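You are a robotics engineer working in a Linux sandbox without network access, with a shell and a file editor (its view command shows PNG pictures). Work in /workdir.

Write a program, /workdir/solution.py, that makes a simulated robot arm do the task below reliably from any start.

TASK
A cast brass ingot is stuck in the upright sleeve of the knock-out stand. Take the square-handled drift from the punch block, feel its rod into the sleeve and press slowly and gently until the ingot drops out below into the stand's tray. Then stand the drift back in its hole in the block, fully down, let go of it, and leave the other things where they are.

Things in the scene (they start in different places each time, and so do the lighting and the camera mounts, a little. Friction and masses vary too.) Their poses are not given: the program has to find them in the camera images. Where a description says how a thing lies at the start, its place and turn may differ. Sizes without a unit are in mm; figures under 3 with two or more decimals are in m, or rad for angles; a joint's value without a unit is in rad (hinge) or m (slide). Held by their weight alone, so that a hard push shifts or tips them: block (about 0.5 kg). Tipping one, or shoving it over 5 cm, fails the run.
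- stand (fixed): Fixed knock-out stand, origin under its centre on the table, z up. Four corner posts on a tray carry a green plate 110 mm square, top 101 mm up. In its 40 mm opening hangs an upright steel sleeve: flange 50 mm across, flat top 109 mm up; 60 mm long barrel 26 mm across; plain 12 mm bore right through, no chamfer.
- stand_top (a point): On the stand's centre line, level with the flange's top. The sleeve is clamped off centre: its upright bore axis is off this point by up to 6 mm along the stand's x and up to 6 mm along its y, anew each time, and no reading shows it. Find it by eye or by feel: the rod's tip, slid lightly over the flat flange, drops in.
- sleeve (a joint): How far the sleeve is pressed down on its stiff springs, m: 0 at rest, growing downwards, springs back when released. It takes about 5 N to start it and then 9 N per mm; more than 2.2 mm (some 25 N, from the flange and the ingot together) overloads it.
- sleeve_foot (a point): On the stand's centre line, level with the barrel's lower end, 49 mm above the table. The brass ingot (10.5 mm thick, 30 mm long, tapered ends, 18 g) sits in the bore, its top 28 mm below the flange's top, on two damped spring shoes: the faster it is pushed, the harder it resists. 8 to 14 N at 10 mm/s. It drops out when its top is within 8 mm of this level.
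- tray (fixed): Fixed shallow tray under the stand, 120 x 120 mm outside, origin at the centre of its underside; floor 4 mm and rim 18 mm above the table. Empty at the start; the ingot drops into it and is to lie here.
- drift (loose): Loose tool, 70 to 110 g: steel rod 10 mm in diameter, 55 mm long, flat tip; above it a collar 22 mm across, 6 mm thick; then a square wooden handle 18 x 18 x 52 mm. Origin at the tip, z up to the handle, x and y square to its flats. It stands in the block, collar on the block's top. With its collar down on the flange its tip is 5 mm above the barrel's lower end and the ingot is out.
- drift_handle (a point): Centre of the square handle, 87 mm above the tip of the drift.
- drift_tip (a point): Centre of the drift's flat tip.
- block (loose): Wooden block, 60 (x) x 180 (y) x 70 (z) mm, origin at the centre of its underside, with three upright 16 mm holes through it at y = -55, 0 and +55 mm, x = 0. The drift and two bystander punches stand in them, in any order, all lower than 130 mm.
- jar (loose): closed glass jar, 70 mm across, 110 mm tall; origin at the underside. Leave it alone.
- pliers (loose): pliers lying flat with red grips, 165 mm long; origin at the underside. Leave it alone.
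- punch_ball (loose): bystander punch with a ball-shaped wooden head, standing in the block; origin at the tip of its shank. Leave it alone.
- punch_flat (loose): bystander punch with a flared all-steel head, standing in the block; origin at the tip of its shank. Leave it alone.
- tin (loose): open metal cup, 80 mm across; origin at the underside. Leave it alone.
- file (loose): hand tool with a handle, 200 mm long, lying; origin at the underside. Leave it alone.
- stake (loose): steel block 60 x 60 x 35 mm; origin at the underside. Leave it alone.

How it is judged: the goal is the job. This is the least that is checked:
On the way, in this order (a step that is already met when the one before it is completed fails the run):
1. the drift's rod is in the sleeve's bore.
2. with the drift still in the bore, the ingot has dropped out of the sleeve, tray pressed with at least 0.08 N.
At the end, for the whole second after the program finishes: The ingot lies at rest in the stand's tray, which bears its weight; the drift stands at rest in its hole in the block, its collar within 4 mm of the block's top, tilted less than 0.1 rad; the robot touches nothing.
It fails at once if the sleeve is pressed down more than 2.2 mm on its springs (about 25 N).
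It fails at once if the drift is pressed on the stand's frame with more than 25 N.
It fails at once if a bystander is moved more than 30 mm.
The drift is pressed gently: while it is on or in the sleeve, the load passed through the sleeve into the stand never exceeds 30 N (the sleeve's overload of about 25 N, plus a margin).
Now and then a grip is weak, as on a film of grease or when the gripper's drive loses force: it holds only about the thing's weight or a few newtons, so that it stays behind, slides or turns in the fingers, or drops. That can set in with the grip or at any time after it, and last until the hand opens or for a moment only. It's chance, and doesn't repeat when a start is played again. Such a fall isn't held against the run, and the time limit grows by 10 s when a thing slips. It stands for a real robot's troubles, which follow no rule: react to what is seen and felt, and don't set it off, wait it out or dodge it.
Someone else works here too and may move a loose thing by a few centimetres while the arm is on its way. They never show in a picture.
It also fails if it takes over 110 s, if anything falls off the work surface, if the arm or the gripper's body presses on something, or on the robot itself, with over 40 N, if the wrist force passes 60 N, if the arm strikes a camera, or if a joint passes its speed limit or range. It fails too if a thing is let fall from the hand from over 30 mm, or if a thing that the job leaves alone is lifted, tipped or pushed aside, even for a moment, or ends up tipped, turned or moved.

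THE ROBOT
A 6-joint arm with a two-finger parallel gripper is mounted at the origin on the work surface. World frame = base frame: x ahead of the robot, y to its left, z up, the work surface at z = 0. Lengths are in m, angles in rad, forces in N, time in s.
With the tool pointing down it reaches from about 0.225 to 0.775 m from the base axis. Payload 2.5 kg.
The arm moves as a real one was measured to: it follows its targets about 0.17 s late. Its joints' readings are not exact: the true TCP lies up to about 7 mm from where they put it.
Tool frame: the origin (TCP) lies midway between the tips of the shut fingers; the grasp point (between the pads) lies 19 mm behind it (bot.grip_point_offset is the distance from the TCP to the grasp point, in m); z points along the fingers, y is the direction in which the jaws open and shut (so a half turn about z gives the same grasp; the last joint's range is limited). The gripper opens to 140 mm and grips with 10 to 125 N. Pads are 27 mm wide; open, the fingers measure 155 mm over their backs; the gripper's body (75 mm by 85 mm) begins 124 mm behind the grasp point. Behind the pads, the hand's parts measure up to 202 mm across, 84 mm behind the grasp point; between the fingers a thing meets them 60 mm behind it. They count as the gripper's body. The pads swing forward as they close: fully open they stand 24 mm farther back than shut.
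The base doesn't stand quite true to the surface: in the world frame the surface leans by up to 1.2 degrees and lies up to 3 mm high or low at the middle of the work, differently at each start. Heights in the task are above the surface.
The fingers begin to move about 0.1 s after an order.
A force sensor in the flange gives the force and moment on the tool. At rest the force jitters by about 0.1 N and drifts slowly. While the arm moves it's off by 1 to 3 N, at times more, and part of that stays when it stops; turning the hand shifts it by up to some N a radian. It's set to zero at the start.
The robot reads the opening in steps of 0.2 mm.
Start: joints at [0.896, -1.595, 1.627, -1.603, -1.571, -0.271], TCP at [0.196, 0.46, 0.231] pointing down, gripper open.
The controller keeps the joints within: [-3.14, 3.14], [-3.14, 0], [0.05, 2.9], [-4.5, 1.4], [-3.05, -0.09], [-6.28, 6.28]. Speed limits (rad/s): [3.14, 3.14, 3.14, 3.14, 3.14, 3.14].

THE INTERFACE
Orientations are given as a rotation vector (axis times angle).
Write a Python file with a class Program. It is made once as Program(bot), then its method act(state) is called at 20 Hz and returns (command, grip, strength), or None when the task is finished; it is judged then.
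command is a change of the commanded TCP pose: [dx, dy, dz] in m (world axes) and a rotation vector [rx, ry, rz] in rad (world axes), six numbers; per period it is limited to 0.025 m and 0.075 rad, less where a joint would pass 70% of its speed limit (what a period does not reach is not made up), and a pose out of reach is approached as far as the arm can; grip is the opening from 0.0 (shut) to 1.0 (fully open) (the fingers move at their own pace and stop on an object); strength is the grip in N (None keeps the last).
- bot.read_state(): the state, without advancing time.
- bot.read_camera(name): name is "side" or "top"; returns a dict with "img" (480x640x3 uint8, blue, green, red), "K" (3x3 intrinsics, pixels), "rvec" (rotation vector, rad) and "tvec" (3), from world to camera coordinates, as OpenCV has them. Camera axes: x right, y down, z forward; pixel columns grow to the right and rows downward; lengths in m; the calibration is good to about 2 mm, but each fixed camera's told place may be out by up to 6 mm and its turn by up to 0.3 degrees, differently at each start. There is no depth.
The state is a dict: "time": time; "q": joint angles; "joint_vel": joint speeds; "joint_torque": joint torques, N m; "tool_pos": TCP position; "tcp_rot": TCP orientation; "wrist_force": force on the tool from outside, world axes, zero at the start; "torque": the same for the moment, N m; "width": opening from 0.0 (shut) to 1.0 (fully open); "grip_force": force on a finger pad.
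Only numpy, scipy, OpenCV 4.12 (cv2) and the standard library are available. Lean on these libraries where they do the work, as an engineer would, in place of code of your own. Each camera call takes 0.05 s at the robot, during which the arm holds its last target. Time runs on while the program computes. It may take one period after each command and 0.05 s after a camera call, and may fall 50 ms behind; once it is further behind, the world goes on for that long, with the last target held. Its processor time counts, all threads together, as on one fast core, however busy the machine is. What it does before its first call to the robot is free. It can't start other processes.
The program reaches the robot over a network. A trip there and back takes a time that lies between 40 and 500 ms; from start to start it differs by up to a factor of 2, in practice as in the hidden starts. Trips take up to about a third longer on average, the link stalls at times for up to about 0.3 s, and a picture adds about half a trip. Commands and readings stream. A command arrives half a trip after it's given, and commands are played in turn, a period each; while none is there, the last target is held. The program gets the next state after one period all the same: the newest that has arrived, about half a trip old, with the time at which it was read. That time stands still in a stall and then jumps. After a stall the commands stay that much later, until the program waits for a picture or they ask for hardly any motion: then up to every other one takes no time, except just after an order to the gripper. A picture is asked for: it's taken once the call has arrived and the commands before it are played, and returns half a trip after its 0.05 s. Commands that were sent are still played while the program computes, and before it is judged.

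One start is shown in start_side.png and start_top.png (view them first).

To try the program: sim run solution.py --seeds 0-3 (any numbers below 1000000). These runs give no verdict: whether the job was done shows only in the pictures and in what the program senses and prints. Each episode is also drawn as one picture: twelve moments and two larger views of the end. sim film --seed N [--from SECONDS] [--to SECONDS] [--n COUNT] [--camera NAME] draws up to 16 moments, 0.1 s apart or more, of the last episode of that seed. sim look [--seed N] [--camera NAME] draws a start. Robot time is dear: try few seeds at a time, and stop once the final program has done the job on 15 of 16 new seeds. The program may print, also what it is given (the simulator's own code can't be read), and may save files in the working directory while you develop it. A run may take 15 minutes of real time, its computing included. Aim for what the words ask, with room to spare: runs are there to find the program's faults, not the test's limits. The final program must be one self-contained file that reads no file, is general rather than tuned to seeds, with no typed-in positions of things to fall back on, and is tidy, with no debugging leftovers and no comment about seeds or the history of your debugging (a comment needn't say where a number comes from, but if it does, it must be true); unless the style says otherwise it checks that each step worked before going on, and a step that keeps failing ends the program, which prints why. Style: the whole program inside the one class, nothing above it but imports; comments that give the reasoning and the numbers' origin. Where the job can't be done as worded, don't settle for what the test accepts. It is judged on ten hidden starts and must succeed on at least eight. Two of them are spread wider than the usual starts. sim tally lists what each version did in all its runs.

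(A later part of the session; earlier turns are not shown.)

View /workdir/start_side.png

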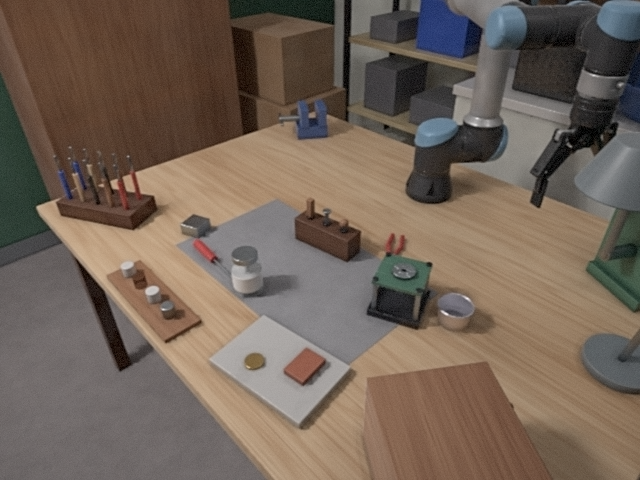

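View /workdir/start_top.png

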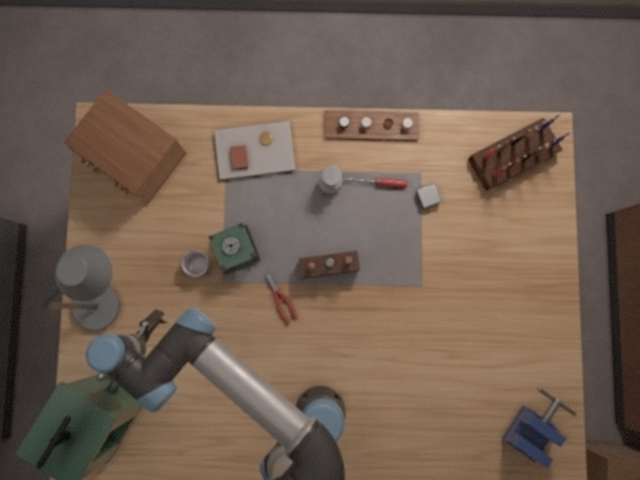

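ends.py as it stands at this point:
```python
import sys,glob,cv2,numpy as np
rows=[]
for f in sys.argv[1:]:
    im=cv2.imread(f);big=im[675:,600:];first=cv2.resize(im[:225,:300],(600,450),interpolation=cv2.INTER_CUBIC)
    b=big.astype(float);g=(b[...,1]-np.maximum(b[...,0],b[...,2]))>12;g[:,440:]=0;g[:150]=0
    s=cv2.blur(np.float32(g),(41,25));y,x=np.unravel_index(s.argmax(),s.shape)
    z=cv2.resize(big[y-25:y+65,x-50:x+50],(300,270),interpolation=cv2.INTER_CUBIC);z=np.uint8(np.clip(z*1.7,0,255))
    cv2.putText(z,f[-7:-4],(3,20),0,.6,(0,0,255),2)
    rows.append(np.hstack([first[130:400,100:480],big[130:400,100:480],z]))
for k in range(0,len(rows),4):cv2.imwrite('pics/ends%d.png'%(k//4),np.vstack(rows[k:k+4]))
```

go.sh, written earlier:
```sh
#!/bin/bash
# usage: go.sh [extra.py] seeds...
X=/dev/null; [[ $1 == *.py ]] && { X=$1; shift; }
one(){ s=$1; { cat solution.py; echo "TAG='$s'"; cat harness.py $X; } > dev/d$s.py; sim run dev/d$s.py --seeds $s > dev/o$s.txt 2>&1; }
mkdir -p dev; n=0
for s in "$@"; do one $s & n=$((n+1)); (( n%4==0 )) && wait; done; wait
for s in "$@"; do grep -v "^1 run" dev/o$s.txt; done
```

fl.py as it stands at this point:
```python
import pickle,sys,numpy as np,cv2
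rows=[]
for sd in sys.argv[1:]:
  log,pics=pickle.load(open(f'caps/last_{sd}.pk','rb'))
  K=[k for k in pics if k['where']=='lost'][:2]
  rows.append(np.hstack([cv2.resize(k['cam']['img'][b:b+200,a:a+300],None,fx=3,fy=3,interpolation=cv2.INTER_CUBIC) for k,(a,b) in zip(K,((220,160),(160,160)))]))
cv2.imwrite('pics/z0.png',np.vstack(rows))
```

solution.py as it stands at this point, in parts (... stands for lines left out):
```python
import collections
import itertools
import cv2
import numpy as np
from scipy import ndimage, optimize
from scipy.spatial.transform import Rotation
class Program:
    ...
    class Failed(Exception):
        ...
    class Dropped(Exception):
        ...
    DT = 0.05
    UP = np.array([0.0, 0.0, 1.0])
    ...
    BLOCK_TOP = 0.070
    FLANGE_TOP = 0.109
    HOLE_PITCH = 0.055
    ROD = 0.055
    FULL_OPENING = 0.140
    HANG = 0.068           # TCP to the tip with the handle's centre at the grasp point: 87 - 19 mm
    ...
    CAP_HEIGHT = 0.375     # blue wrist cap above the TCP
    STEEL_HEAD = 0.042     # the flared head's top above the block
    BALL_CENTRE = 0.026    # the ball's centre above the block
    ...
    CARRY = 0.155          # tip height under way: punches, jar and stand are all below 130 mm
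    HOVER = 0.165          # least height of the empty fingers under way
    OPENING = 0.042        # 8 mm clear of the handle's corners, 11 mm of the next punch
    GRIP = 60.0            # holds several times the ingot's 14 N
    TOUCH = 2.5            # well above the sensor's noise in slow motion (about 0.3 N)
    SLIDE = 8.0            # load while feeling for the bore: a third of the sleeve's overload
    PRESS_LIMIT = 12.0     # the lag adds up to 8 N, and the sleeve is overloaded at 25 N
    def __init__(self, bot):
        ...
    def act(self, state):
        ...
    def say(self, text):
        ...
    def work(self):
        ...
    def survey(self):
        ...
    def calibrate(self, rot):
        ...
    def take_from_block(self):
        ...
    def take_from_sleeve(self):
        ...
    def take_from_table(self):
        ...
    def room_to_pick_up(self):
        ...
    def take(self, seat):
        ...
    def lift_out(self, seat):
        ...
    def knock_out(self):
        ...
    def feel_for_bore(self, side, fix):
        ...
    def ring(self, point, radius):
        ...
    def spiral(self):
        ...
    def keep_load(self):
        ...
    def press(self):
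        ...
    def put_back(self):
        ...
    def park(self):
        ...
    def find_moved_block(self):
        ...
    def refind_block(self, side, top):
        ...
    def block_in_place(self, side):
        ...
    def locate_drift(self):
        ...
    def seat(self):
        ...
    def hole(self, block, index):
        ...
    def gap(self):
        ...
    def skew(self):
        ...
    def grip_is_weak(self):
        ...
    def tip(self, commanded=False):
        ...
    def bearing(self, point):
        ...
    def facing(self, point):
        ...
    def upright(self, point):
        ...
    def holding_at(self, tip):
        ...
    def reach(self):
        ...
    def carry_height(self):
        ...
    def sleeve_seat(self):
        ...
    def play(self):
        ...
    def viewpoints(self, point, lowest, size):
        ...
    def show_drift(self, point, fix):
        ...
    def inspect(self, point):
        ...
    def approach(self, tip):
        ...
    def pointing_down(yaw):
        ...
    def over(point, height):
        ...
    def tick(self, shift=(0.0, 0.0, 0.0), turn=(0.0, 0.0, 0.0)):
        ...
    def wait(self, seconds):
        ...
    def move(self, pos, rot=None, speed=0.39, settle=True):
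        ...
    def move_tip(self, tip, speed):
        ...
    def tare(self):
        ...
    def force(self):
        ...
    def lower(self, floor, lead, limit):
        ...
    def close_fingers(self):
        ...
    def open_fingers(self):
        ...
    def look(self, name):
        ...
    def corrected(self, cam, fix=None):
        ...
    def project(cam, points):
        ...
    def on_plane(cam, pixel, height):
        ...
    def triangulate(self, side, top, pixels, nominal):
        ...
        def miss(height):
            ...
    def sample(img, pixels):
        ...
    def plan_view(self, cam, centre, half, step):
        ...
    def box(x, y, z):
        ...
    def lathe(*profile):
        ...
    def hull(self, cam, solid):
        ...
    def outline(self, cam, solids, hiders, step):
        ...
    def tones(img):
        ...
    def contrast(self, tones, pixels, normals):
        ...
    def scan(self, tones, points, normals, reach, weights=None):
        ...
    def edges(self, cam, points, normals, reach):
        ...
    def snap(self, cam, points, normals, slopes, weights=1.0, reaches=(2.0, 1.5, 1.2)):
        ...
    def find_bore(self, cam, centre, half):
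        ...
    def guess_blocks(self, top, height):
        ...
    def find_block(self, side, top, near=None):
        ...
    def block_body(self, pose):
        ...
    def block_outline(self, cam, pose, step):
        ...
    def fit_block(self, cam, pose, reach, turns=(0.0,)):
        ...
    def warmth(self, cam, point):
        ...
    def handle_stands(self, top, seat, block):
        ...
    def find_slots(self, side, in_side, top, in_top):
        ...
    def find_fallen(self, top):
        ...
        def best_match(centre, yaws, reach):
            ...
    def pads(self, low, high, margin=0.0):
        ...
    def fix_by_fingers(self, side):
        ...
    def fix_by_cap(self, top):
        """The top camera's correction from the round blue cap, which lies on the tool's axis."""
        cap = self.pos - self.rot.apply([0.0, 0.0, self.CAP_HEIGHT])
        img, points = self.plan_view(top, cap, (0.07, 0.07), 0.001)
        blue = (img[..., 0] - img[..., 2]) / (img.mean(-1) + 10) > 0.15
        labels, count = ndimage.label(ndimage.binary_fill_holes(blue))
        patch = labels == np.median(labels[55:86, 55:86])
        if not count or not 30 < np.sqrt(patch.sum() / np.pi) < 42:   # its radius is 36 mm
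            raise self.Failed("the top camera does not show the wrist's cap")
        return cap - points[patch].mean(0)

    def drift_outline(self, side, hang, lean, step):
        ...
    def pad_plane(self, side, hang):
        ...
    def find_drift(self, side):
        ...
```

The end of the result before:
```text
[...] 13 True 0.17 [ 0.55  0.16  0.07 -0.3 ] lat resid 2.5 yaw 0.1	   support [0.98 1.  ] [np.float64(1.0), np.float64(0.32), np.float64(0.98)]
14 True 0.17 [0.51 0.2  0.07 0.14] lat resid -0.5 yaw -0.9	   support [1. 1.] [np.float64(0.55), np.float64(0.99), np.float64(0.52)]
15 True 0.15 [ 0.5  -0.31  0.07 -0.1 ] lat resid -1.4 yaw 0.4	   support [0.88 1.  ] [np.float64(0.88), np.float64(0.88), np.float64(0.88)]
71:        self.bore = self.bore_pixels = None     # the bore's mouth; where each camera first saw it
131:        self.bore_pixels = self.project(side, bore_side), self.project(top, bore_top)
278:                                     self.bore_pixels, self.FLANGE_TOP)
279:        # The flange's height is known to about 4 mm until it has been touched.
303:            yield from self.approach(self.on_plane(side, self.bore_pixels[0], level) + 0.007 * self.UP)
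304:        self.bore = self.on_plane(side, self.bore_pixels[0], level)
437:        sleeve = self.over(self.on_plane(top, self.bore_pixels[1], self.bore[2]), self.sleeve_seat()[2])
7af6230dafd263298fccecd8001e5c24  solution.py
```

```bash
cd /workdir && for s in 200 201 202 203; do sim run solution.py --seeds $s > dev/f$s.txt 2>&1 & done; wait; for s in 200 201 202 203; do grep -v "^1 run" dev/f$s.txt; done
```

```text
seed 200: ran (59.28 s, 0.13 s of it while the program computed)
  peaks (forces smoothed over 0.04 s; joint_speed as a share of its limit): {'wrist_N': 10.65, 'joint_speed': 0.47}
  printed:
      7.9 s  gripped the drift
     18.8 s  the tip is on the flange
     24.0 s  the rod is in the bore
     36.0 s  collar on the flange, 54.7 mm deep
     53.6 s  collar on the block, -0.2 mm from the expected height
     57.1 s  done: the ingot is out and the drift stands in its hole
seed 200 drawn, picture: /workdir/pics/film_71_200.png
seed 201: ran (49.38 s, 0.27 s of it while the program computed)
  peaks (forces smoothed over 0.04 s; joint_speed as a share of its limit): {'wrist_N': 8.73, 'joint_speed': 0.45}
  printed:
      6.9 s  gripped the drift
     19.8 s  the rod is in the bore
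     29.4 s  collar on the flange, 54.7 mm deep
     44.3 s  collar on the block, 0.2 mm from the expected height
     47.5 s  done: the ingot is out and the drift stands in its hole
seed 201 drawn, picture: /workdir/pics/film_68_201.png
seed 202: ran (55.89 s, 0.24 s of it while the program computed)
  peaks (forces smoothed over 0.04 s; joint_speed as a share of its limit): {'wrist_N': 9.34, 'joint_speed': 0.47}
  printed:
      7.9 s  weak grip (17.8 mm, 10 N): opening again
     10.5 s  weak grip (18.0 mm, 4 N): opening again
     12.0 s  gripped the drift
     25.0 s  the rod is in the bore
     35.1 s  collar on the flange, 56.7 mm deep
     50.6 s  collar on the block, 0.3 mm from the expected height
     53.9 s  done: the ingot is out and the drift stands in its hole
seed 202 drawn, picture: /workdir/pics/film_69_202.png
seed 203: ran (60.29 s, 0.22 s of it while the program computed)
  peaks (forces smoothed over 0.04 s; joint_speed as a share of its limit): {'wrist_N': 9.97, 'joint_speed': 0.48}
  printed:
      7.9 s  slanted grip (20.2 mm, 58 N): opening again
      9.9 s  slanted grip (22.1 mm, 58 N): opening again
     12.4 s  gripped the drift
     27.5 s  the rod is in the bore
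     38.2 s  collar on the flange, 54.9 mm deep
     54.5 s  collar on the block, 0.4 mm from the expected height
     58.1 s  done: the ingot is out and the drift stands in its hole
seed 203 drawn, picture: /workdir/pics/film_70_203.png
```

```bash
cd /workdir && cat > fin.sh <<'E'
for s in "$@"; do sim run solution.py --seeds $s > dev/f$s.txt 2>&1 & done; wait; for s in "$@"; do grep -v "^1 run" dev/f$s.txt | sed 's/(forces smoothed.*limit)//'; done
E
bash fin.sh 204 205 206 207; python ends.py $(for s in 200 201 202 203 204 205 206 207; do ls pics/film_*_$s.png; done)
```

View /workdir/pics/ends0.png

View /workdir/pics/ends1.png

```text
seed 204: ran (57.92 s, 0.23 s of it while the program computed)
  peaks : {'wrist_N': 11.02, 'joint_speed': 0.49}
  printed:
      7.8 s  slanted grip (20.0 mm, 58 N): opening again
      9.8 s  gripped the drift
     24.5 s  the rod is in the bore
     35.2 s  collar on the flange, 54.3 mm deep
     52.2 s  collar on the block, 0.5 mm from the expected height
     55.7 s  done: the ingot is out and the drift stands in its hole
seed 204 drawn, picture: /workdir/pics/film_73_204.png
seed 205: ran (57.13 s, 0.24 s of it while the program computed)
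  peaks : {'wrist_N': 11.03, 'joint_speed': 0.47}
  printed:
      7.7 s  slanted grip (18.8 mm, 58 N): opening again
     10.4 s  weak grip (17.4 mm, 19 N): opening again
     12.0 s  gripped the drift
     18.8 s  the grip falters (10 N)
     25.9 s  the rod is in the bore
     34.4 s  collar on the flange, 51.5 mm deep
     51.5 s  collar on the block, -0.1 mm from the expected height
     55.1 s  done: the ingot is out and the drift stands in its hole
seed 205 drawn, picture: /workdir/pics/film_74_205.png
seed 206: ran (59.93 s, 0.21 s of it while the program computed)
  peaks : {'wrist_N': 12.63, 'joint_speed': 0.45}
  printed:
      7.8 s  gripped the drift
     18.9 s  the tip is on the flange
     24.3 s  the rod is in the bore
     36.8 s  collar on the flange, 54.8 mm deep
     53.9 s  collar on the block, -0.9 mm from the expected height
     57.7 s  done: the ingot is out and the drift stands in its hole
seed 206 drawn, picture: /workdir/pics/film_72_206.png
seed 207: ran (56.42 s, 0.23 s of it while the program computed)
  peaks : {'wrist_N': 13.84, 'joint_speed': 0.47}
  printed:
      8.5 s  weak grip (18.0 mm, 3 N): opening again
     10.0 s  gripped the drift
     19.9 s  the tip is on the flange
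     24.6 s  the rod is in the bore
     35.0 s  collar on the flange, 54.6 mm deep
     51.0 s  collar on the block, 0.4 mm from the expected height
     54.4 s  done: the ingot is out and the drift stands in its hole
seed 207 drawn, picture: /workdir/pics/film_75_207.png
```

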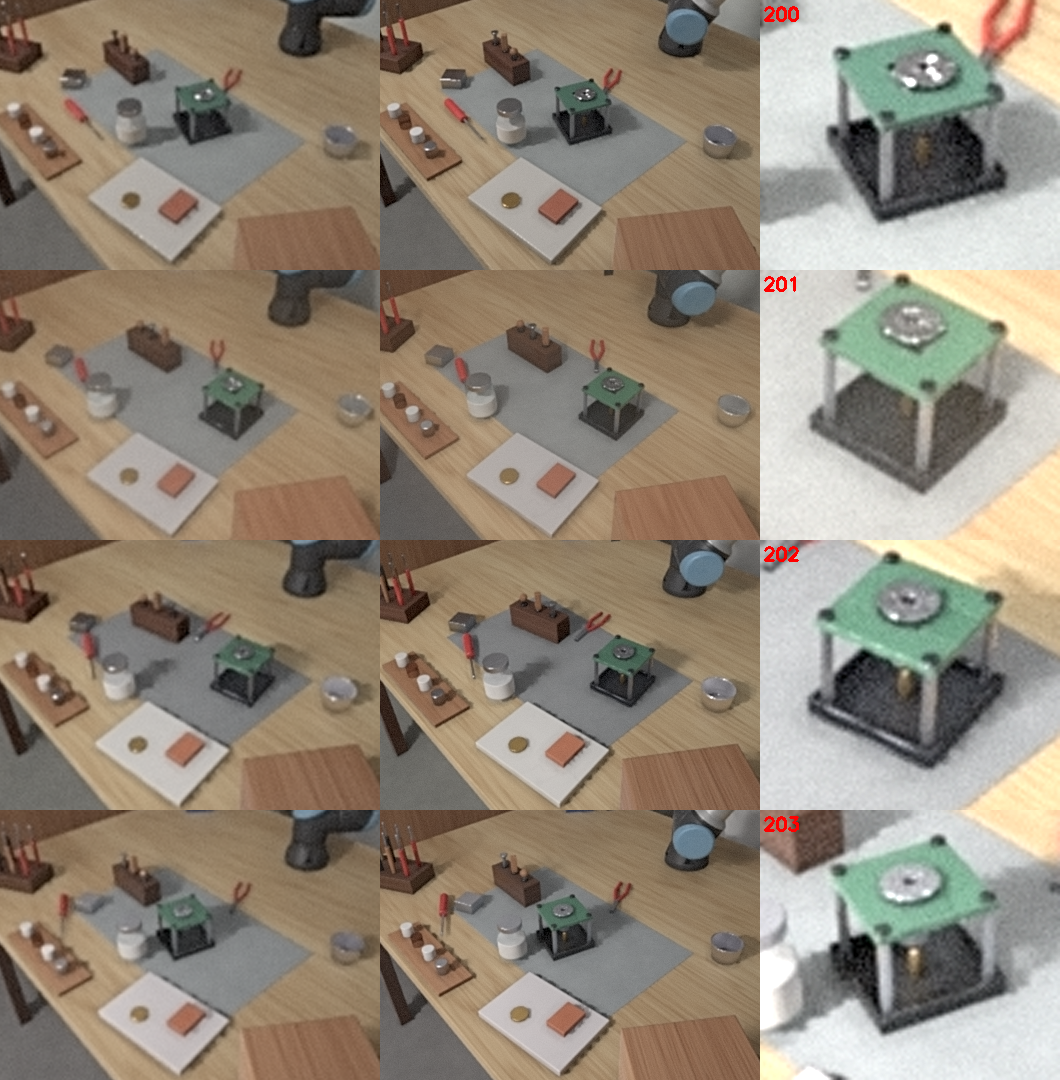

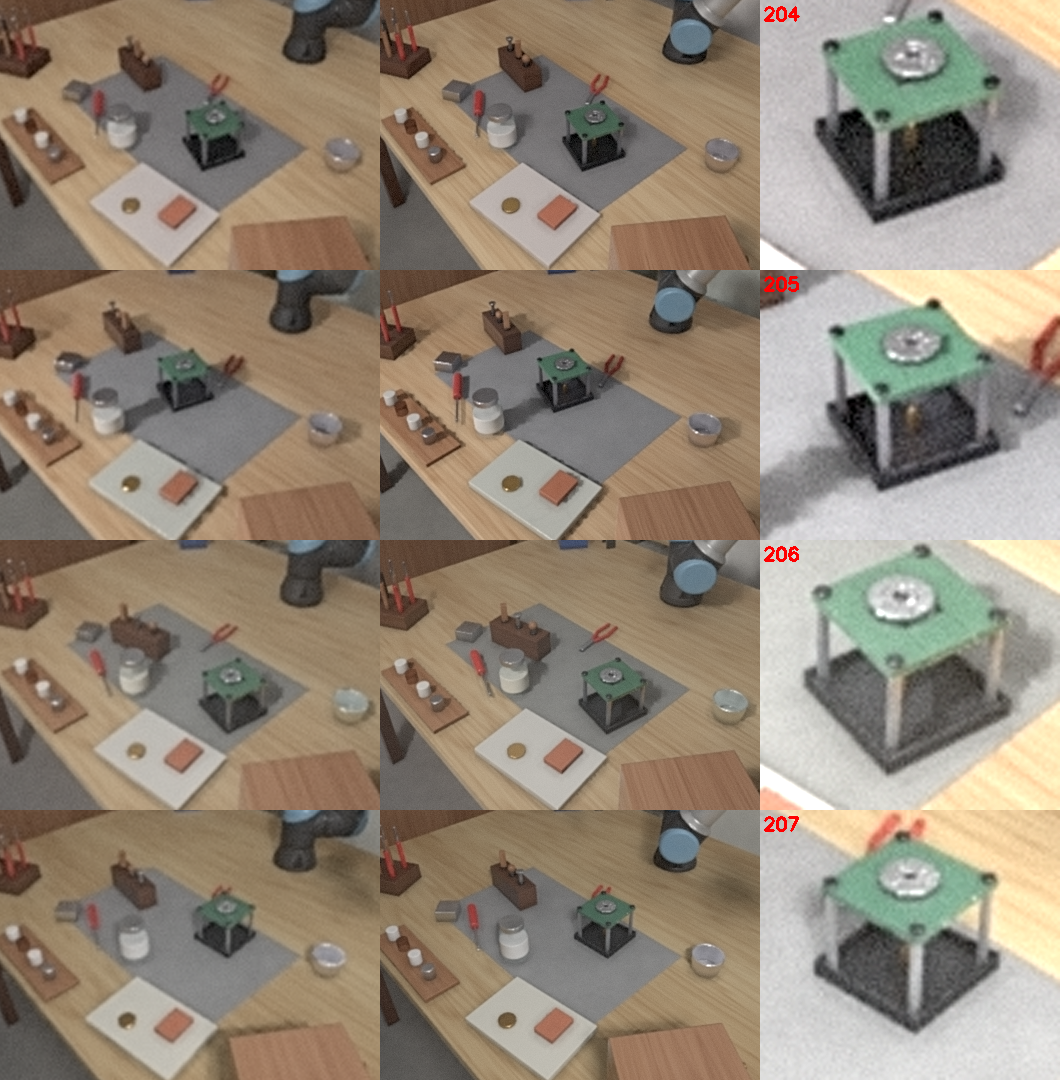

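```bash
cd /workdir && bash fin.sh 208 209 210 211
```

```text
seed 208: ran (56.35 s, 0.23 s of it while the program computed)
  peaks : {'wrist_N': 11.7, 'joint_speed': 0.46}
  printed:
      7.2 s  slanted grip (19.8 mm, 58 N): opening again
      9.0 s  slanted grip (21.9 mm, 58 N): opening again
     11.4 s  gripped the drift
     24.6 s  the rod is in the bore
     35.0 s  collar on the flange, 54.0 mm deep
     50.9 s  collar on the block, -0.0 mm from the expected height
     54.3 s  done: the ingot is out and the drift stands in its hole
seed 208 drawn, picture: /workdir/pics/film_78_208.png
seed 209: ran (49.35 s, 0.27 s of it while the program computed)
  peaks : {'wrist_N': 10.34, 'joint_speed': 0.42}
  printed:
      6.6 s  gripped the drift
     19.6 s  the rod is in the bore
     29.2 s  collar on the flange, 55.2 mm deep
     44.1 s  collar on the block, 0.7 mm from the expected height
     47.5 s  done: the ingot is out and the drift stands in its hole
seed 209 drawn, picture: /workdir/pics/film_76_209.png
seed 210: ran (48.64 s, 0.26 s of it while the program computed)
  peaks : {'wrist_N': 11.31, 'joint_speed': 0.45}
  printed:
      6.5 s  gripped the drift
     19.0 s  the rod is in the bore
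     27.9 s  collar on the flange, 53.5 mm deep
     43.4 s  collar on the block, -1.2 mm from the expected height
     46.7 s  done: the ingot is out and the drift stands in its hole
seed 210 drawn, picture: /workdir/pics/film_79_210.png
seed 211: ran (58.78 s, 0.23 s of it while the program computed)
  peaks : {'wrist_N': 12.51, 'joint_speed': 0.47}
  printed:
      7.5 s  gripped the drift
     18.4 s  the tip is on the flange
     25.4 s  the rod is in the bore
     37.0 s  collar on the flange, 54.6 mm deep
     53.3 s  collar on the block, -0.2 mm from the expected height
     56.6 s  done: the ingot is out and the drift stands in its hole
seed 211 drawn, picture: /workdir/pics/film_77_211.png
```

```bash
cd /workdir && bash fin.sh 212 213 214 215; python ends.py $(for s in 208 209 210 211 212 213 214 215; do ls pics/film_*_$s.png; done); sim tally | tail -3
```

View /workdir/pics/ends0.png

View /workdir/pics/ends1.png

```text
seed 212: ran (49.64 s, 0.2 s of it while the program computed)
  peaks : {'wrist_N': 9.39, 'joint_speed': 0.42}
  printed:
      6.2 s  gripped the drift
     19.2 s  the rod is in the bore
     28.4 s  collar on the flange, 54.4 mm deep
     44.3 s  collar on the block, -0.4 mm from the expected height
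     47.7 s  done: the ingot is out and the drift stands in its hole
seed 212 drawn, picture: /workdir/pics/film_83_212.png
seed 213: ran (62.01 s, 0.21 s of it while the program computed)
  peaks : {'wrist_N': 8.47, 'joint_speed': 0.37}
  printed:
      8.1 s  weak grip (17.8 mm, 6 N): opening again
     10.7 s  weak grip (18.0 mm, 2 N): opening again
     12.4 s  gripped the drift
     26.6 s  the rod is in the bore
     38.2 s  collar on the flange, 56.6 mm deep
     55.9 s  collar on the block, 1.2 mm from the expected height
     59.8 s  done: the ingot is out and the drift stands in its hole
seed 213 drawn, picture: /workdir/pics/film_81_213.png
seed 214: ran (6.15 s, 0.3 s of it while the program computed)
  peaks : {'wrist_N': 0.98, 'joint_speed': 0.45}
  printed:
    Stopped: the top camera does not show the wrist's cap
seed 214 drawn, picture: /workdir/pics/film_82_214.png
seed 215: ran (51.79 s, 0.22 s of it while the program computed)
  peaks : {'wrist_N': 9.8, 'joint_speed': 0.51}
  printed:
      7.5 s  gripped the drift
     21.2 s  the rod is in the bore
     30.6 s  collar on the flange, 53.5 mm deep
     46.1 s  collar on the block, 0.3 mm from the expected height
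     49.7 s  done: the ingot is out and the drift stands in its hole
seed 215 drawn, picture: /workdir/pics/film_80_215.png
version 40, dev/d101.py: 1 runs, on seeds 101; peak wrist force 16 N, highest fall 0 mm, largest shift of a thing to be left alone 0 mm
version 41, dev/d101.py: 1 runs, on seeds 101; peak wrist force 12 N, highest fall 13 mm, largest shift of a thing to be left alone 47 mm
version 42, solution.py as it stands: 16 runs, on seeds 200-215; peak wrist force 14 N, highest fall 17 mm, largest shift of a thing to be left alone 47 mm
```

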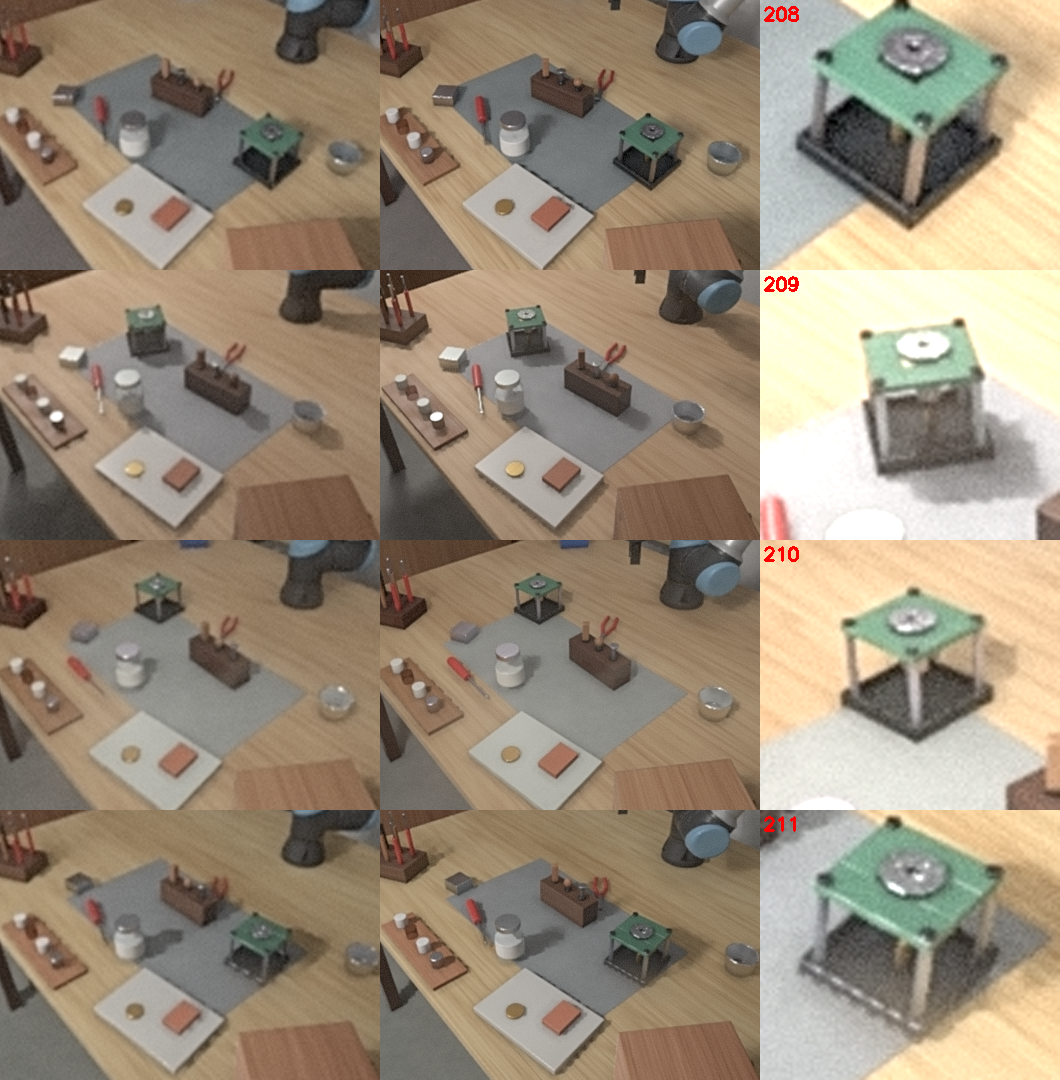

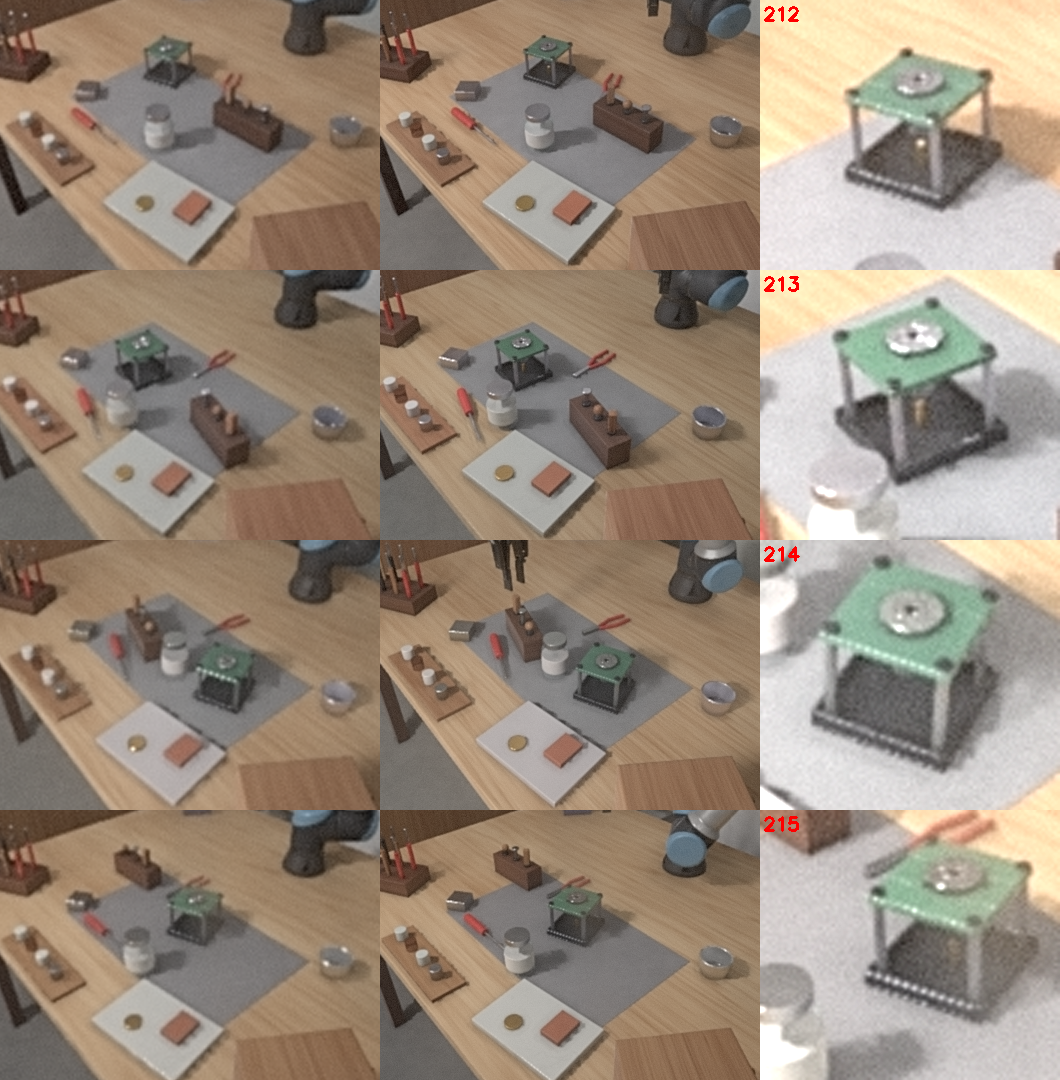

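View /workdir/pics/film_82_214.png

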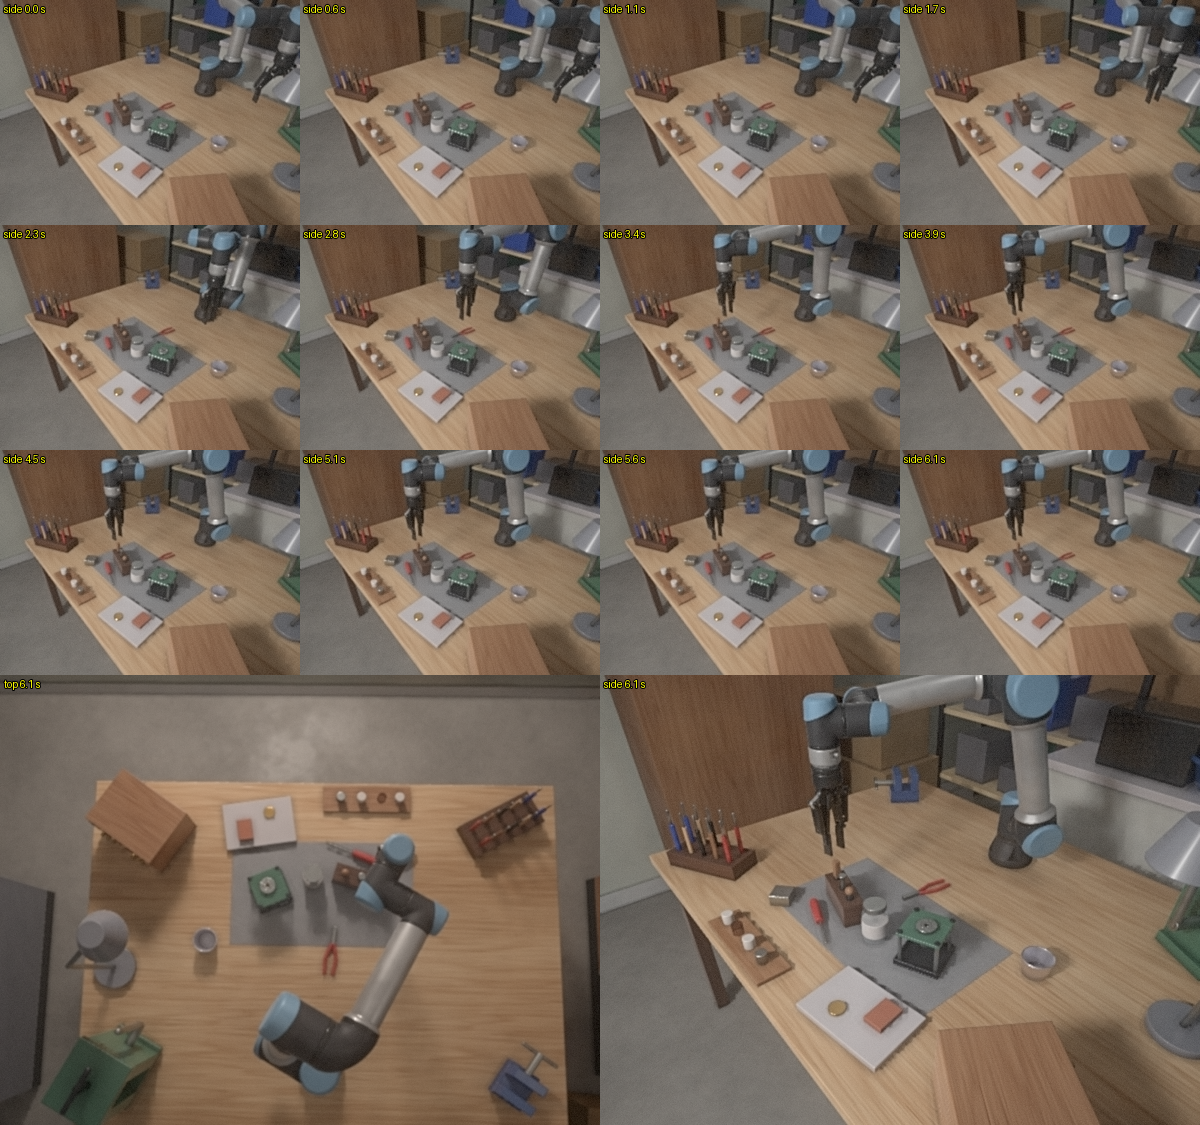

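```bash
cd /workdir && cat > t11.py <<'E'
import pickle,glob,numpy as np,cv2,sys
from scipy import ndimage
from solution import Program
import importlib.util
sp=importlib.util.spec_from_file_location('old','keep/v6.py');old=importlib.util.module_from_spec(sp);sp.loader.exec_module(old)
np.set_printoptions(precision=2,suppress=True,linewidth=200)
im=cv2.imread('pics/film_82_214.png').astype(float);c=im[845:857,393:405].reshape(-1,3);print(c.mean(0),((c[:,0]-c[:,2])/(c.mean(1)+10)).mean())
for f in sorted(glob.glob('caps/last_[0-9]*.pk')):
    log,pics=pickle.load(open(f,'rb'))
    for k in [k for k in pics[2:] if k['cam']['name']=='top'][:2]:
        out=[]
        for P in (old.Program,Program):
            p=P(None);p.pos=np.array(k['state']['tool_pos']);p.rot=k['rot'];top=dict(k['cam'],img=np.float32(k['cam']['img']))
            try: out.append(p.fix_by_cap(top)*1e3)
            except Exception as e: out.append(np.full(3,np.nan))
        img,_=p.plan_view(top,p.pos-p.rot.apply([0,0,.375]),(.07,.07),.001);b=(img[...,0]-img[...,2])/(img.mean(-1)+10)
        r=np.hypot(*np.mgrid[-70:71,-70:71])
        print(f,'cap',np.percentile(b[r<18],[5,50,95]),'around',np.percentile(b[r>55],[5,50,90]),out[0][:2],(out[1]-out[0])[:2])
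E
cp solution.py keep/v6.py; python t11.py; ./go.sh 214
```

```text
[129.95 120.64 105.44] 0.19046605831781768
caps/last_0.pk cap [0.26 0.26 0.27] around [-0.34 -0.06 -0.05] [-3.65  0.15] [0. 0.]
caps/last_0.pk cap [0.25 0.26 0.26] around [-0.68 -0.43 -0.09] [-2.38 -1.61] [0. 0.]
caps/last_1.pk cap [0.24 0.24 0.25] around [-0.52 -0.47 -0.08] [ 7.1  -3.71] [0. 0.]
caps/last_1.pk cap [0.25 0.25 0.26] around [-0.69 -0.44 -0.11] [ 7.72 -6.87] [0. 0.]
caps/last_10.pk cap [0.26 0.27 0.27] around [-0.53 -0.45 -0.07] [ 2.22 -3.39] [0. 0.]
caps/last_10.pk cap [0.22 0.23 0.23] around [-0.54 -0.43 -0.12] [-0.41 -3.43] [0. 0.]
caps/last_101.pk cap [0.25 0.26 0.26] around [-0.23 -0.07 -0.06] [0.5  2.06] [0. 0.]
caps/last_101.pk cap [0.26 0.26 0.27] around [-0.48 -0.44 -0.07] [0.09 0.11] [0. 0.]
caps/last_11.pk cap [0.24 0.25 0.25] around [-0.47 -0.22 -0.08] [8.91 1.66] [0. 0.]
caps/last_11.pk cap [0.25 0.25 0.26] around [-0.5  -0.46 -0.09] [5.76 1.9 ] [0. 0.]
caps/last_12.pk cap [0.28 0.28 0.29] around [-0.6  -0.42 -0.05] [ 0.61 -0.46] [0. 0.]
caps/last_12.pk cap [0.27 0.27 0.28] around [-0.59 -0.37 -0.05] [ 3.92 -3.43] [0. 0.]
caps/last_13.pk cap [0.23 0.25 0.26] around [-0.35 -0.05 -0.04] [-9.53 -3.48] [0. 0.]
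caps/last_13.pk cap [0.23 0.24 0.25] around [-0.46 -0.36 -0.05] [-9.09 -4.35] [0. 0.]
caps/last_14.pk cap [0.24 0.25 0.25] around [-0.45 -0.11 -0.09] [ 2.84 -3.28] [0. 0.]
caps/last_14.pk cap [0.24 0.25 0.25] around [-0.2  -0.1  -0.07] [ 2.94 -3.75] [0. 0.]
caps/last_15.pk cap [0.22 0.22 0.23] around [-0.47 -0.39 -0.09] [ 0.8  -1.41] [0. 0.]
caps/last_15.pk cap [0.23 0.23 0.24] around [-0.41 -0.37 -0.11] [ 0.36 -2.58] [0. 0.]
caps/last_16.pk cap [0.27 0.28 0.28] around [-0.49 -0.44 -0.05] [6.03 8.76] [0. 0.]
caps/last_16.pk cap [0.27 0.28 0.29] around [-0.09 -0.05 -0.04] [6.59 5.34] [0. 0.]
caps/last_17.pk cap [0.26 0.26 0.27] around [-0.34 -0.06 -0.05] [ 6.61 -5.79] [0. 0.]
caps/last_17.pk cap [0.25 0.25 0.26] around [-0.48 -0.38 -0.09] [ 6.4  -7.23] [0. 0.]
caps/last_18.pk cap [0.26 0.26 0.27] around [-0.46 -0.09 -0.06] [ 0.77 -0.93] [0. 0.]
caps/last_18.pk cap [0.25 0.26 0.26] around [-0.47 -0.36 -0.08] [ 2.55 -2.5 ] [0. 0.]
caps/last_2.pk cap [0.24 0.25 0.25] around [-0.54 -0.42 -0.08] [-2.26  2.89] [0. 0.]
caps/last_2.pk cap [0.24 0.25 0.26] around [-0.48 -0.1  -0.07] [-5.34  2.01] [0. 0.]
caps/last_3.pk cap [0.26 0.26 0.27] around [-0.48 -0.41 -0.04] [-0.15  7.71] [0. 0.]
caps/last_3.pk cap [0.26 0.26 0.27] around [-0.44 -0.37 -0.05] [1.7  3.41] [0. 0.]
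caps/last_4.pk cap [0.25 0.26 0.26] around [-0.53 -0.46 -0.09] [ 6.01 -5.1 ] [0. 0.]
caps/last_4.pk cap [0.24 0.25 0.25] around [-0.12 -0.05 -0.03] [ 2.44 -1.09] [0. 0.]
caps/last_5.pk cap [0.27 0.27 0.28] around [-0.55 -0.42 -0.06] [-0.24  4.75] [0. 0.]
caps/last_5.pk cap [0.27 0.27 0.28] around [-0.1  -0.05 -0.05] [2.04 0.63] [0. 0.]
caps/last_6.pk cap [0.22 0.23 0.23] around [-0.25 -0.09 -0.08] [0.97 1.9 ] [0. 0.]
caps/last_6.pk cap [0.21 0.22 0.23] around [-0.45 -0.14 -0.08] [-0.2   2.53] [0. 0.]
caps/last_7.pk cap [0.27 0.28 0.28] around [-0.62 -0.42 -0.06] [0.49 5.12] [0. 0.]
caps/last_7.pk cap [0.27 0.28 0.29] around [-0.51 -0.05 -0.04] [-0.11  2.66] [0. 0.]
caps/last_8.pk cap [0.26 0.27 0.28] around [-0.6  -0.45 -0.07] [3.15 6.28] [0. 0.]
caps/last_8.pk cap [0.26 0.26 0.27] around [-0.44 -0.04 -0.02] [1.65 6.2 ] [0. 0.]
caps/last_9.pk cap [0.23 0.24 0.24] around [-0.24 -0.11 -0.1 ] [-6.55 -0.69] [0. 0.]
caps/last_9.pk cap [0.23 0.24 0.25] around [-0.54 -0.46 -0.1 ] [-5.42 -2.93] [0. 0.]
seed 214: ran (6.08 s, 0.25 s of it while the program computed)
  peaks (forces smoothed over 0.04 s; joint_speed as a share of its limit): {'wrist_N': 1.03, 'joint_speed': 0.44}
  printed:
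    Stopped: the top camera does not show the wrist's cap
seed 214 drawn, picture: /workdir/pics/film_84_214.png
```

```bash
cd /workdir && python t11.py | grep 214; python - <<'E'
import pickle,numpy as np,cv2
from solution import Program
k=pickle.load(open('caps/last_214.pk','rb'))[1][-1];p=Program(None);top=dict(k['cam'],img=np.float32(k['cam']['img']))
img,_=p.plan_view(top,k['state']['tool_pos']-k['rot'].apply([0,0,.375]),(.07,.07),.001);b=(img[...,0]-img[...,2])/(img.mean(-1)+10)
g=lambda m:cv2.cvtColor(np.uint8(m*255),cv2.COLOR_GRAY2BGR)
cv2.imwrite('pics/z1.png',cv2.resize(np.hstack([np.uint8(img),g(b>.15),g(b>.1),g(b>.07)]),None,fx=2.4,fy=2.4))
E
```

View /workdir/pics/z1.png

```text
caps/last_214.pk cap [0.18 0.19 0.2 ] around [-0.5  -0.43 -0.13] [nan nan] [nan nan]
```

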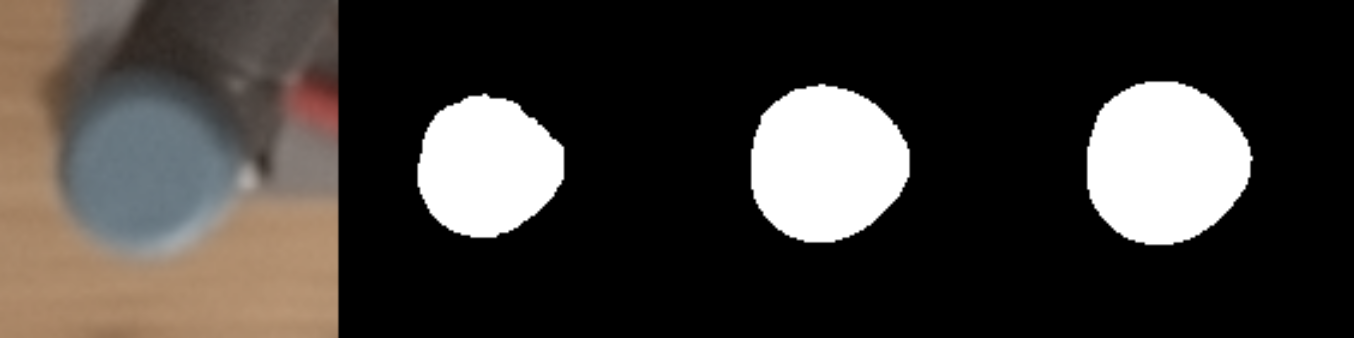

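```bash
cd /workdir && python - <<'E'
s=open('solution.py').read()
s=s.replace('''        blue = (img[..., 0] - img[..., 2]) / (img.mean(-1) + 10) > 0.15
        labels, count = ndimage.label(ndimage.binary_fill_holes(blue))
''','''        blue = (img[..., 0] - img[..., 2]) / (img.mean(-1) + 10)
        # The light's colour varies, but the cap was always measured at least 0.3 bluer than the arm.
        labels, count = ndimage.label(ndimage.binary_fill_holes(blue > np.median(blue[55:86, 55:86]) - 0.1))
''')
open('solution.py','w').write(s)
E
python t11.py | awk '{print $1,$(NF-1),$NF}' | paste - - - -
cat > t12.py <<'E'
import pickle,glob,numpy as np
from solution import Program
np.set_printoptions(precision=1,suppress=True,linewidth=200)
def run(pics,gain):
    F=lambda k:dict(k['cam'],img=np.float32(np.clip(k['cam']['img']*np.array(gain),0,255)))
    p=Program(None);p.look=lambda n:F(pics[n=='top']);p.survey();r={'slot':p.slots[0],'bore':p.bore.copy(),'block':p.block[:3].copy()}
    def at(k):p.state=k['state'];p.pos=np.array(p.state['tool_pos']);p.rot=k['rot'];p.hang=k['hang'];p.fix=k['fix']
    it=[i for i in range(2,len(pics)) if pics[i]['cam']['name']=='top']
    at(pics[it[0]]);r['cap']=p.fix_by_cap(F(pics[it[0]]));r['fing']=p.fix_by_fingers(F(pics[it[0]-1]))
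    if len(it)>1:
        k=pics[it[1]-1];at(k);s=p.find_drift(p.corrected(F(k)));r['drift']=s and s[0]
    if len(it)>2 and pics[-1]['where']=='block' and it[-1]==len(pics)-1:
        at(pics[-1]);p.block=pics[-1]['block'];t=p.corrected(F(pics[-1]));b=p.refind_block(p.corrected(F(pics[-2])),t);r['stands']=int(p.handle_stands(t,p.hole(b,p.slots[0]),b))
    return r
for sd in '0 2 3 4 5 6 7 8 11 12 13 14 17 18 101 214'.split():
    pics=pickle.load(open(f'caps/last_{sd}.pk','rb'))[1];ref=run(pics,(1,1,1));out=[]
    for g in((.93,1,1.07),(1.07,1,.93),(.7,.7,.7),(1.35,1.35,1.35)):
        try:
            r=run(pics,g);out.append(','.join(k+(':None' if r[k] is None else ':%.1f'%(1e3*np.linalg.norm(r[k]-ref[k]))) for k in ref if ref[k] is not None and(r[k] is None or np.linalg.norm(r[k]-ref[k])>.0012)) or 'ok')
        except Exception as e:out.append(repr(e))
    print(sd,ref.get('stands'),out)
E
python t12.py
```

```text
[129.95 105.44] 0.19046605831781768	caps/last_0.pk [0.2 0.05]	caps/last_0.pk [-0.03 0.06]	caps/last_1.pk [0.08 0.14]
caps/last_1.pk -0. ]	caps/last_10.pk [-0.01 0.16]	caps/last_10.pk [-0.04 -0.12]	caps/last_101.pk [0.1 0.06]
caps/last_101.pk [0.02 0.17]	caps/last_11.pk [-0. 0.01]	caps/last_11.pk [-0.08 -0.05]	caps/last_12.pk [-0.02 -0.36]
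caps/last_12.pk [-0.12 0.04]	caps/last_13.pk 0.07 -0.03]	caps/last_13.pk [-0.05 -0.13]	caps/last_14.pk [-0. 0.06]
caps/last_14.pk [-0.02 0.01]	caps/last_15.pk [-0.03 -0.03]	caps/last_15.pk [-0.05 -0.05]	caps/last_16.pk 0. -0.2]
caps/last_16.pk 0.39 -0.21]	caps/last_17.pk [0.05 0.09]	caps/last_17.pk 0.01 -0.01]	caps/last_18.pk 0.02 -0.11]
caps/last_18.pk 0. ]	caps/last_2.pk [-0.01 -0.01]	caps/last_2.pk [-0.06 -0.01]	caps/last_214.pk [nan nan]
caps/last_3.pk [-0.02 -0.06]	caps/last_3.pk [-0.09 0.02]	caps/last_4.pk [0.07 0.02]	caps/last_4.pk 0.02 -0.01]
caps/last_5.pk [-0.02 -0.16]	caps/last_5.pk 0.13 -0.06]	caps/last_6.pk [-0.12 -0.15]	caps/last_6.pk [-0.07 0.13]
caps/last_7.pk 0.1 -0.08]	caps/last_7.pk [0.32 0.17]	caps/last_8.pk 0.1 ]	caps/last_8.pk [0.17 0.07]
caps/last_9.pk [-0.12 0.14]	caps/last_9.pk 0.04 -0.07]		
0 1 ['ok', 'ok', 'ok', 'ok']
2 1 ['ok', 'ok', 'ok', 'ok']
3 1 ['ok', 'ok', 'ok', 'ok']
4 1 ['ok', 'ok', 'ok', 'ok']
5 1 ['ok', 'ok', 'ok', 'ok']
6 1 ['ok', 'ok', 'ok', 'ok']
7 1 ['ok', 'ok', 'ok', 'ok']
8 1 ['ok', 'ok', 'ok', 'ok']
11 1 ['ok', 'ok', 'ok', 'ok']
12 1 ['drift:2.4', 'drift:2.4', 'ok', 'ok']
13 None ['ok', 'ok', 'ok', 'ok']
14 1 ['ok', 'ok', 'ok', 'ok']
17 1 ['ok', 'ok', 'ok', 'ok']
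18 1 ['ok', 'ok', 'ok', 'ok']
101 None ['ok', 'ok', 'ok', 'ok']
214 None ['ok', 'ok', 'ok', 'ok']
```

```bash
cd /workdir && sed -i "s/# The light's colour varies, but the cap was always measured at least 0.3 bluer than the arm./# The light's colour varies, but in pictures the cap stays about 0.3 bluer than the arm./" solution.py && awk 'length>120' solution.py; grep -niE "seed|debug|pickle|open\(|todo" solution.py; python -m pyflakes solution.py 2>&1 | head -3; md5sum solution.py; bash fin.sh 214 300 301 302
```

```text
b9d7a4c4ed3bebe74950593da5ce6021  solution.py
seed 214: ran (62.28 s, 0.42 s of it while the program computed)
  peaks : {'wrist_N': 14.04, 'joint_speed': 0.45}
  printed:
      7.8 s  slanted grip (19.5 mm, 58 N): opening again
      9.6 s  slanted grip (21.5 mm, 58 N): opening again
     11.7 s  gripped the drift
     22.4 s  the tip is on the flange
     28.6 s  the rod is in the bore
     40.3 s  collar on the flange, 54.7 mm deep
     56.4 s  collar on the block, 0.9 mm from the expected height
     60.0 s  done: the ingot is out and the drift stands in its hole
seed 214 drawn, picture: /workdir/pics/film_88_214.png
seed 300: ran (57.93 s, 0.31 s of it while the program computed)
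  peaks : {'wrist_N': 11.26, 'joint_speed': 0.35}
  printed:
      6.3 s  slanted grip (19.5 mm, 58 N): opening again
      9.2 s  weak grip (17.6 mm, 19 N): opening again
     10.9 s  gripped the drift
     20.8 s  the tip is on the flange
     24.2 s  the rod is in the bore
     35.7 s  collar on the flange, 54.5 mm deep
     51.9 s  collar on the block, 1.3 mm from the expected height
     55.8 s  done: the ingot is out and the drift stands in its hole
seed 300 drawn, picture: /workdir/pics/film_85_300.png
seed 301: ran (51.35 s, 0.18 s of it while the program computed)
  peaks : {'wrist_N': 9.16, 'joint_speed': 0.42}
  printed:
      7.0 s  gripped the drift
     19.9 s  the rod is in the bore
     30.1 s  collar on the flange, 55.3 mm deep
     45.9 s  collar on the block, 0.5 mm from the expected height
     49.4 s  done: the ingot is out and the drift stands in its hole
seed 301 drawn, picture: /workdir/pics/film_86_301.png
seed 302: ran (51.19 s, 0.31 s of it while the program computed)
  peaks : {'wrist_N': 10.12, 'joint_speed': 0.45}
  printed:
      6.4 s  gripped the drift
     19.5 s  the rod is in the bore
     29.6 s  collar on the flange, 55.5 mm deep
     46.0 s  collar on the block, -0.1 mm from the expected height
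     49.2 s  done: the ingot is out and the drift stands in its hole
seed 302 drawn, picture: /workdir/pics/film_87_302.png
```

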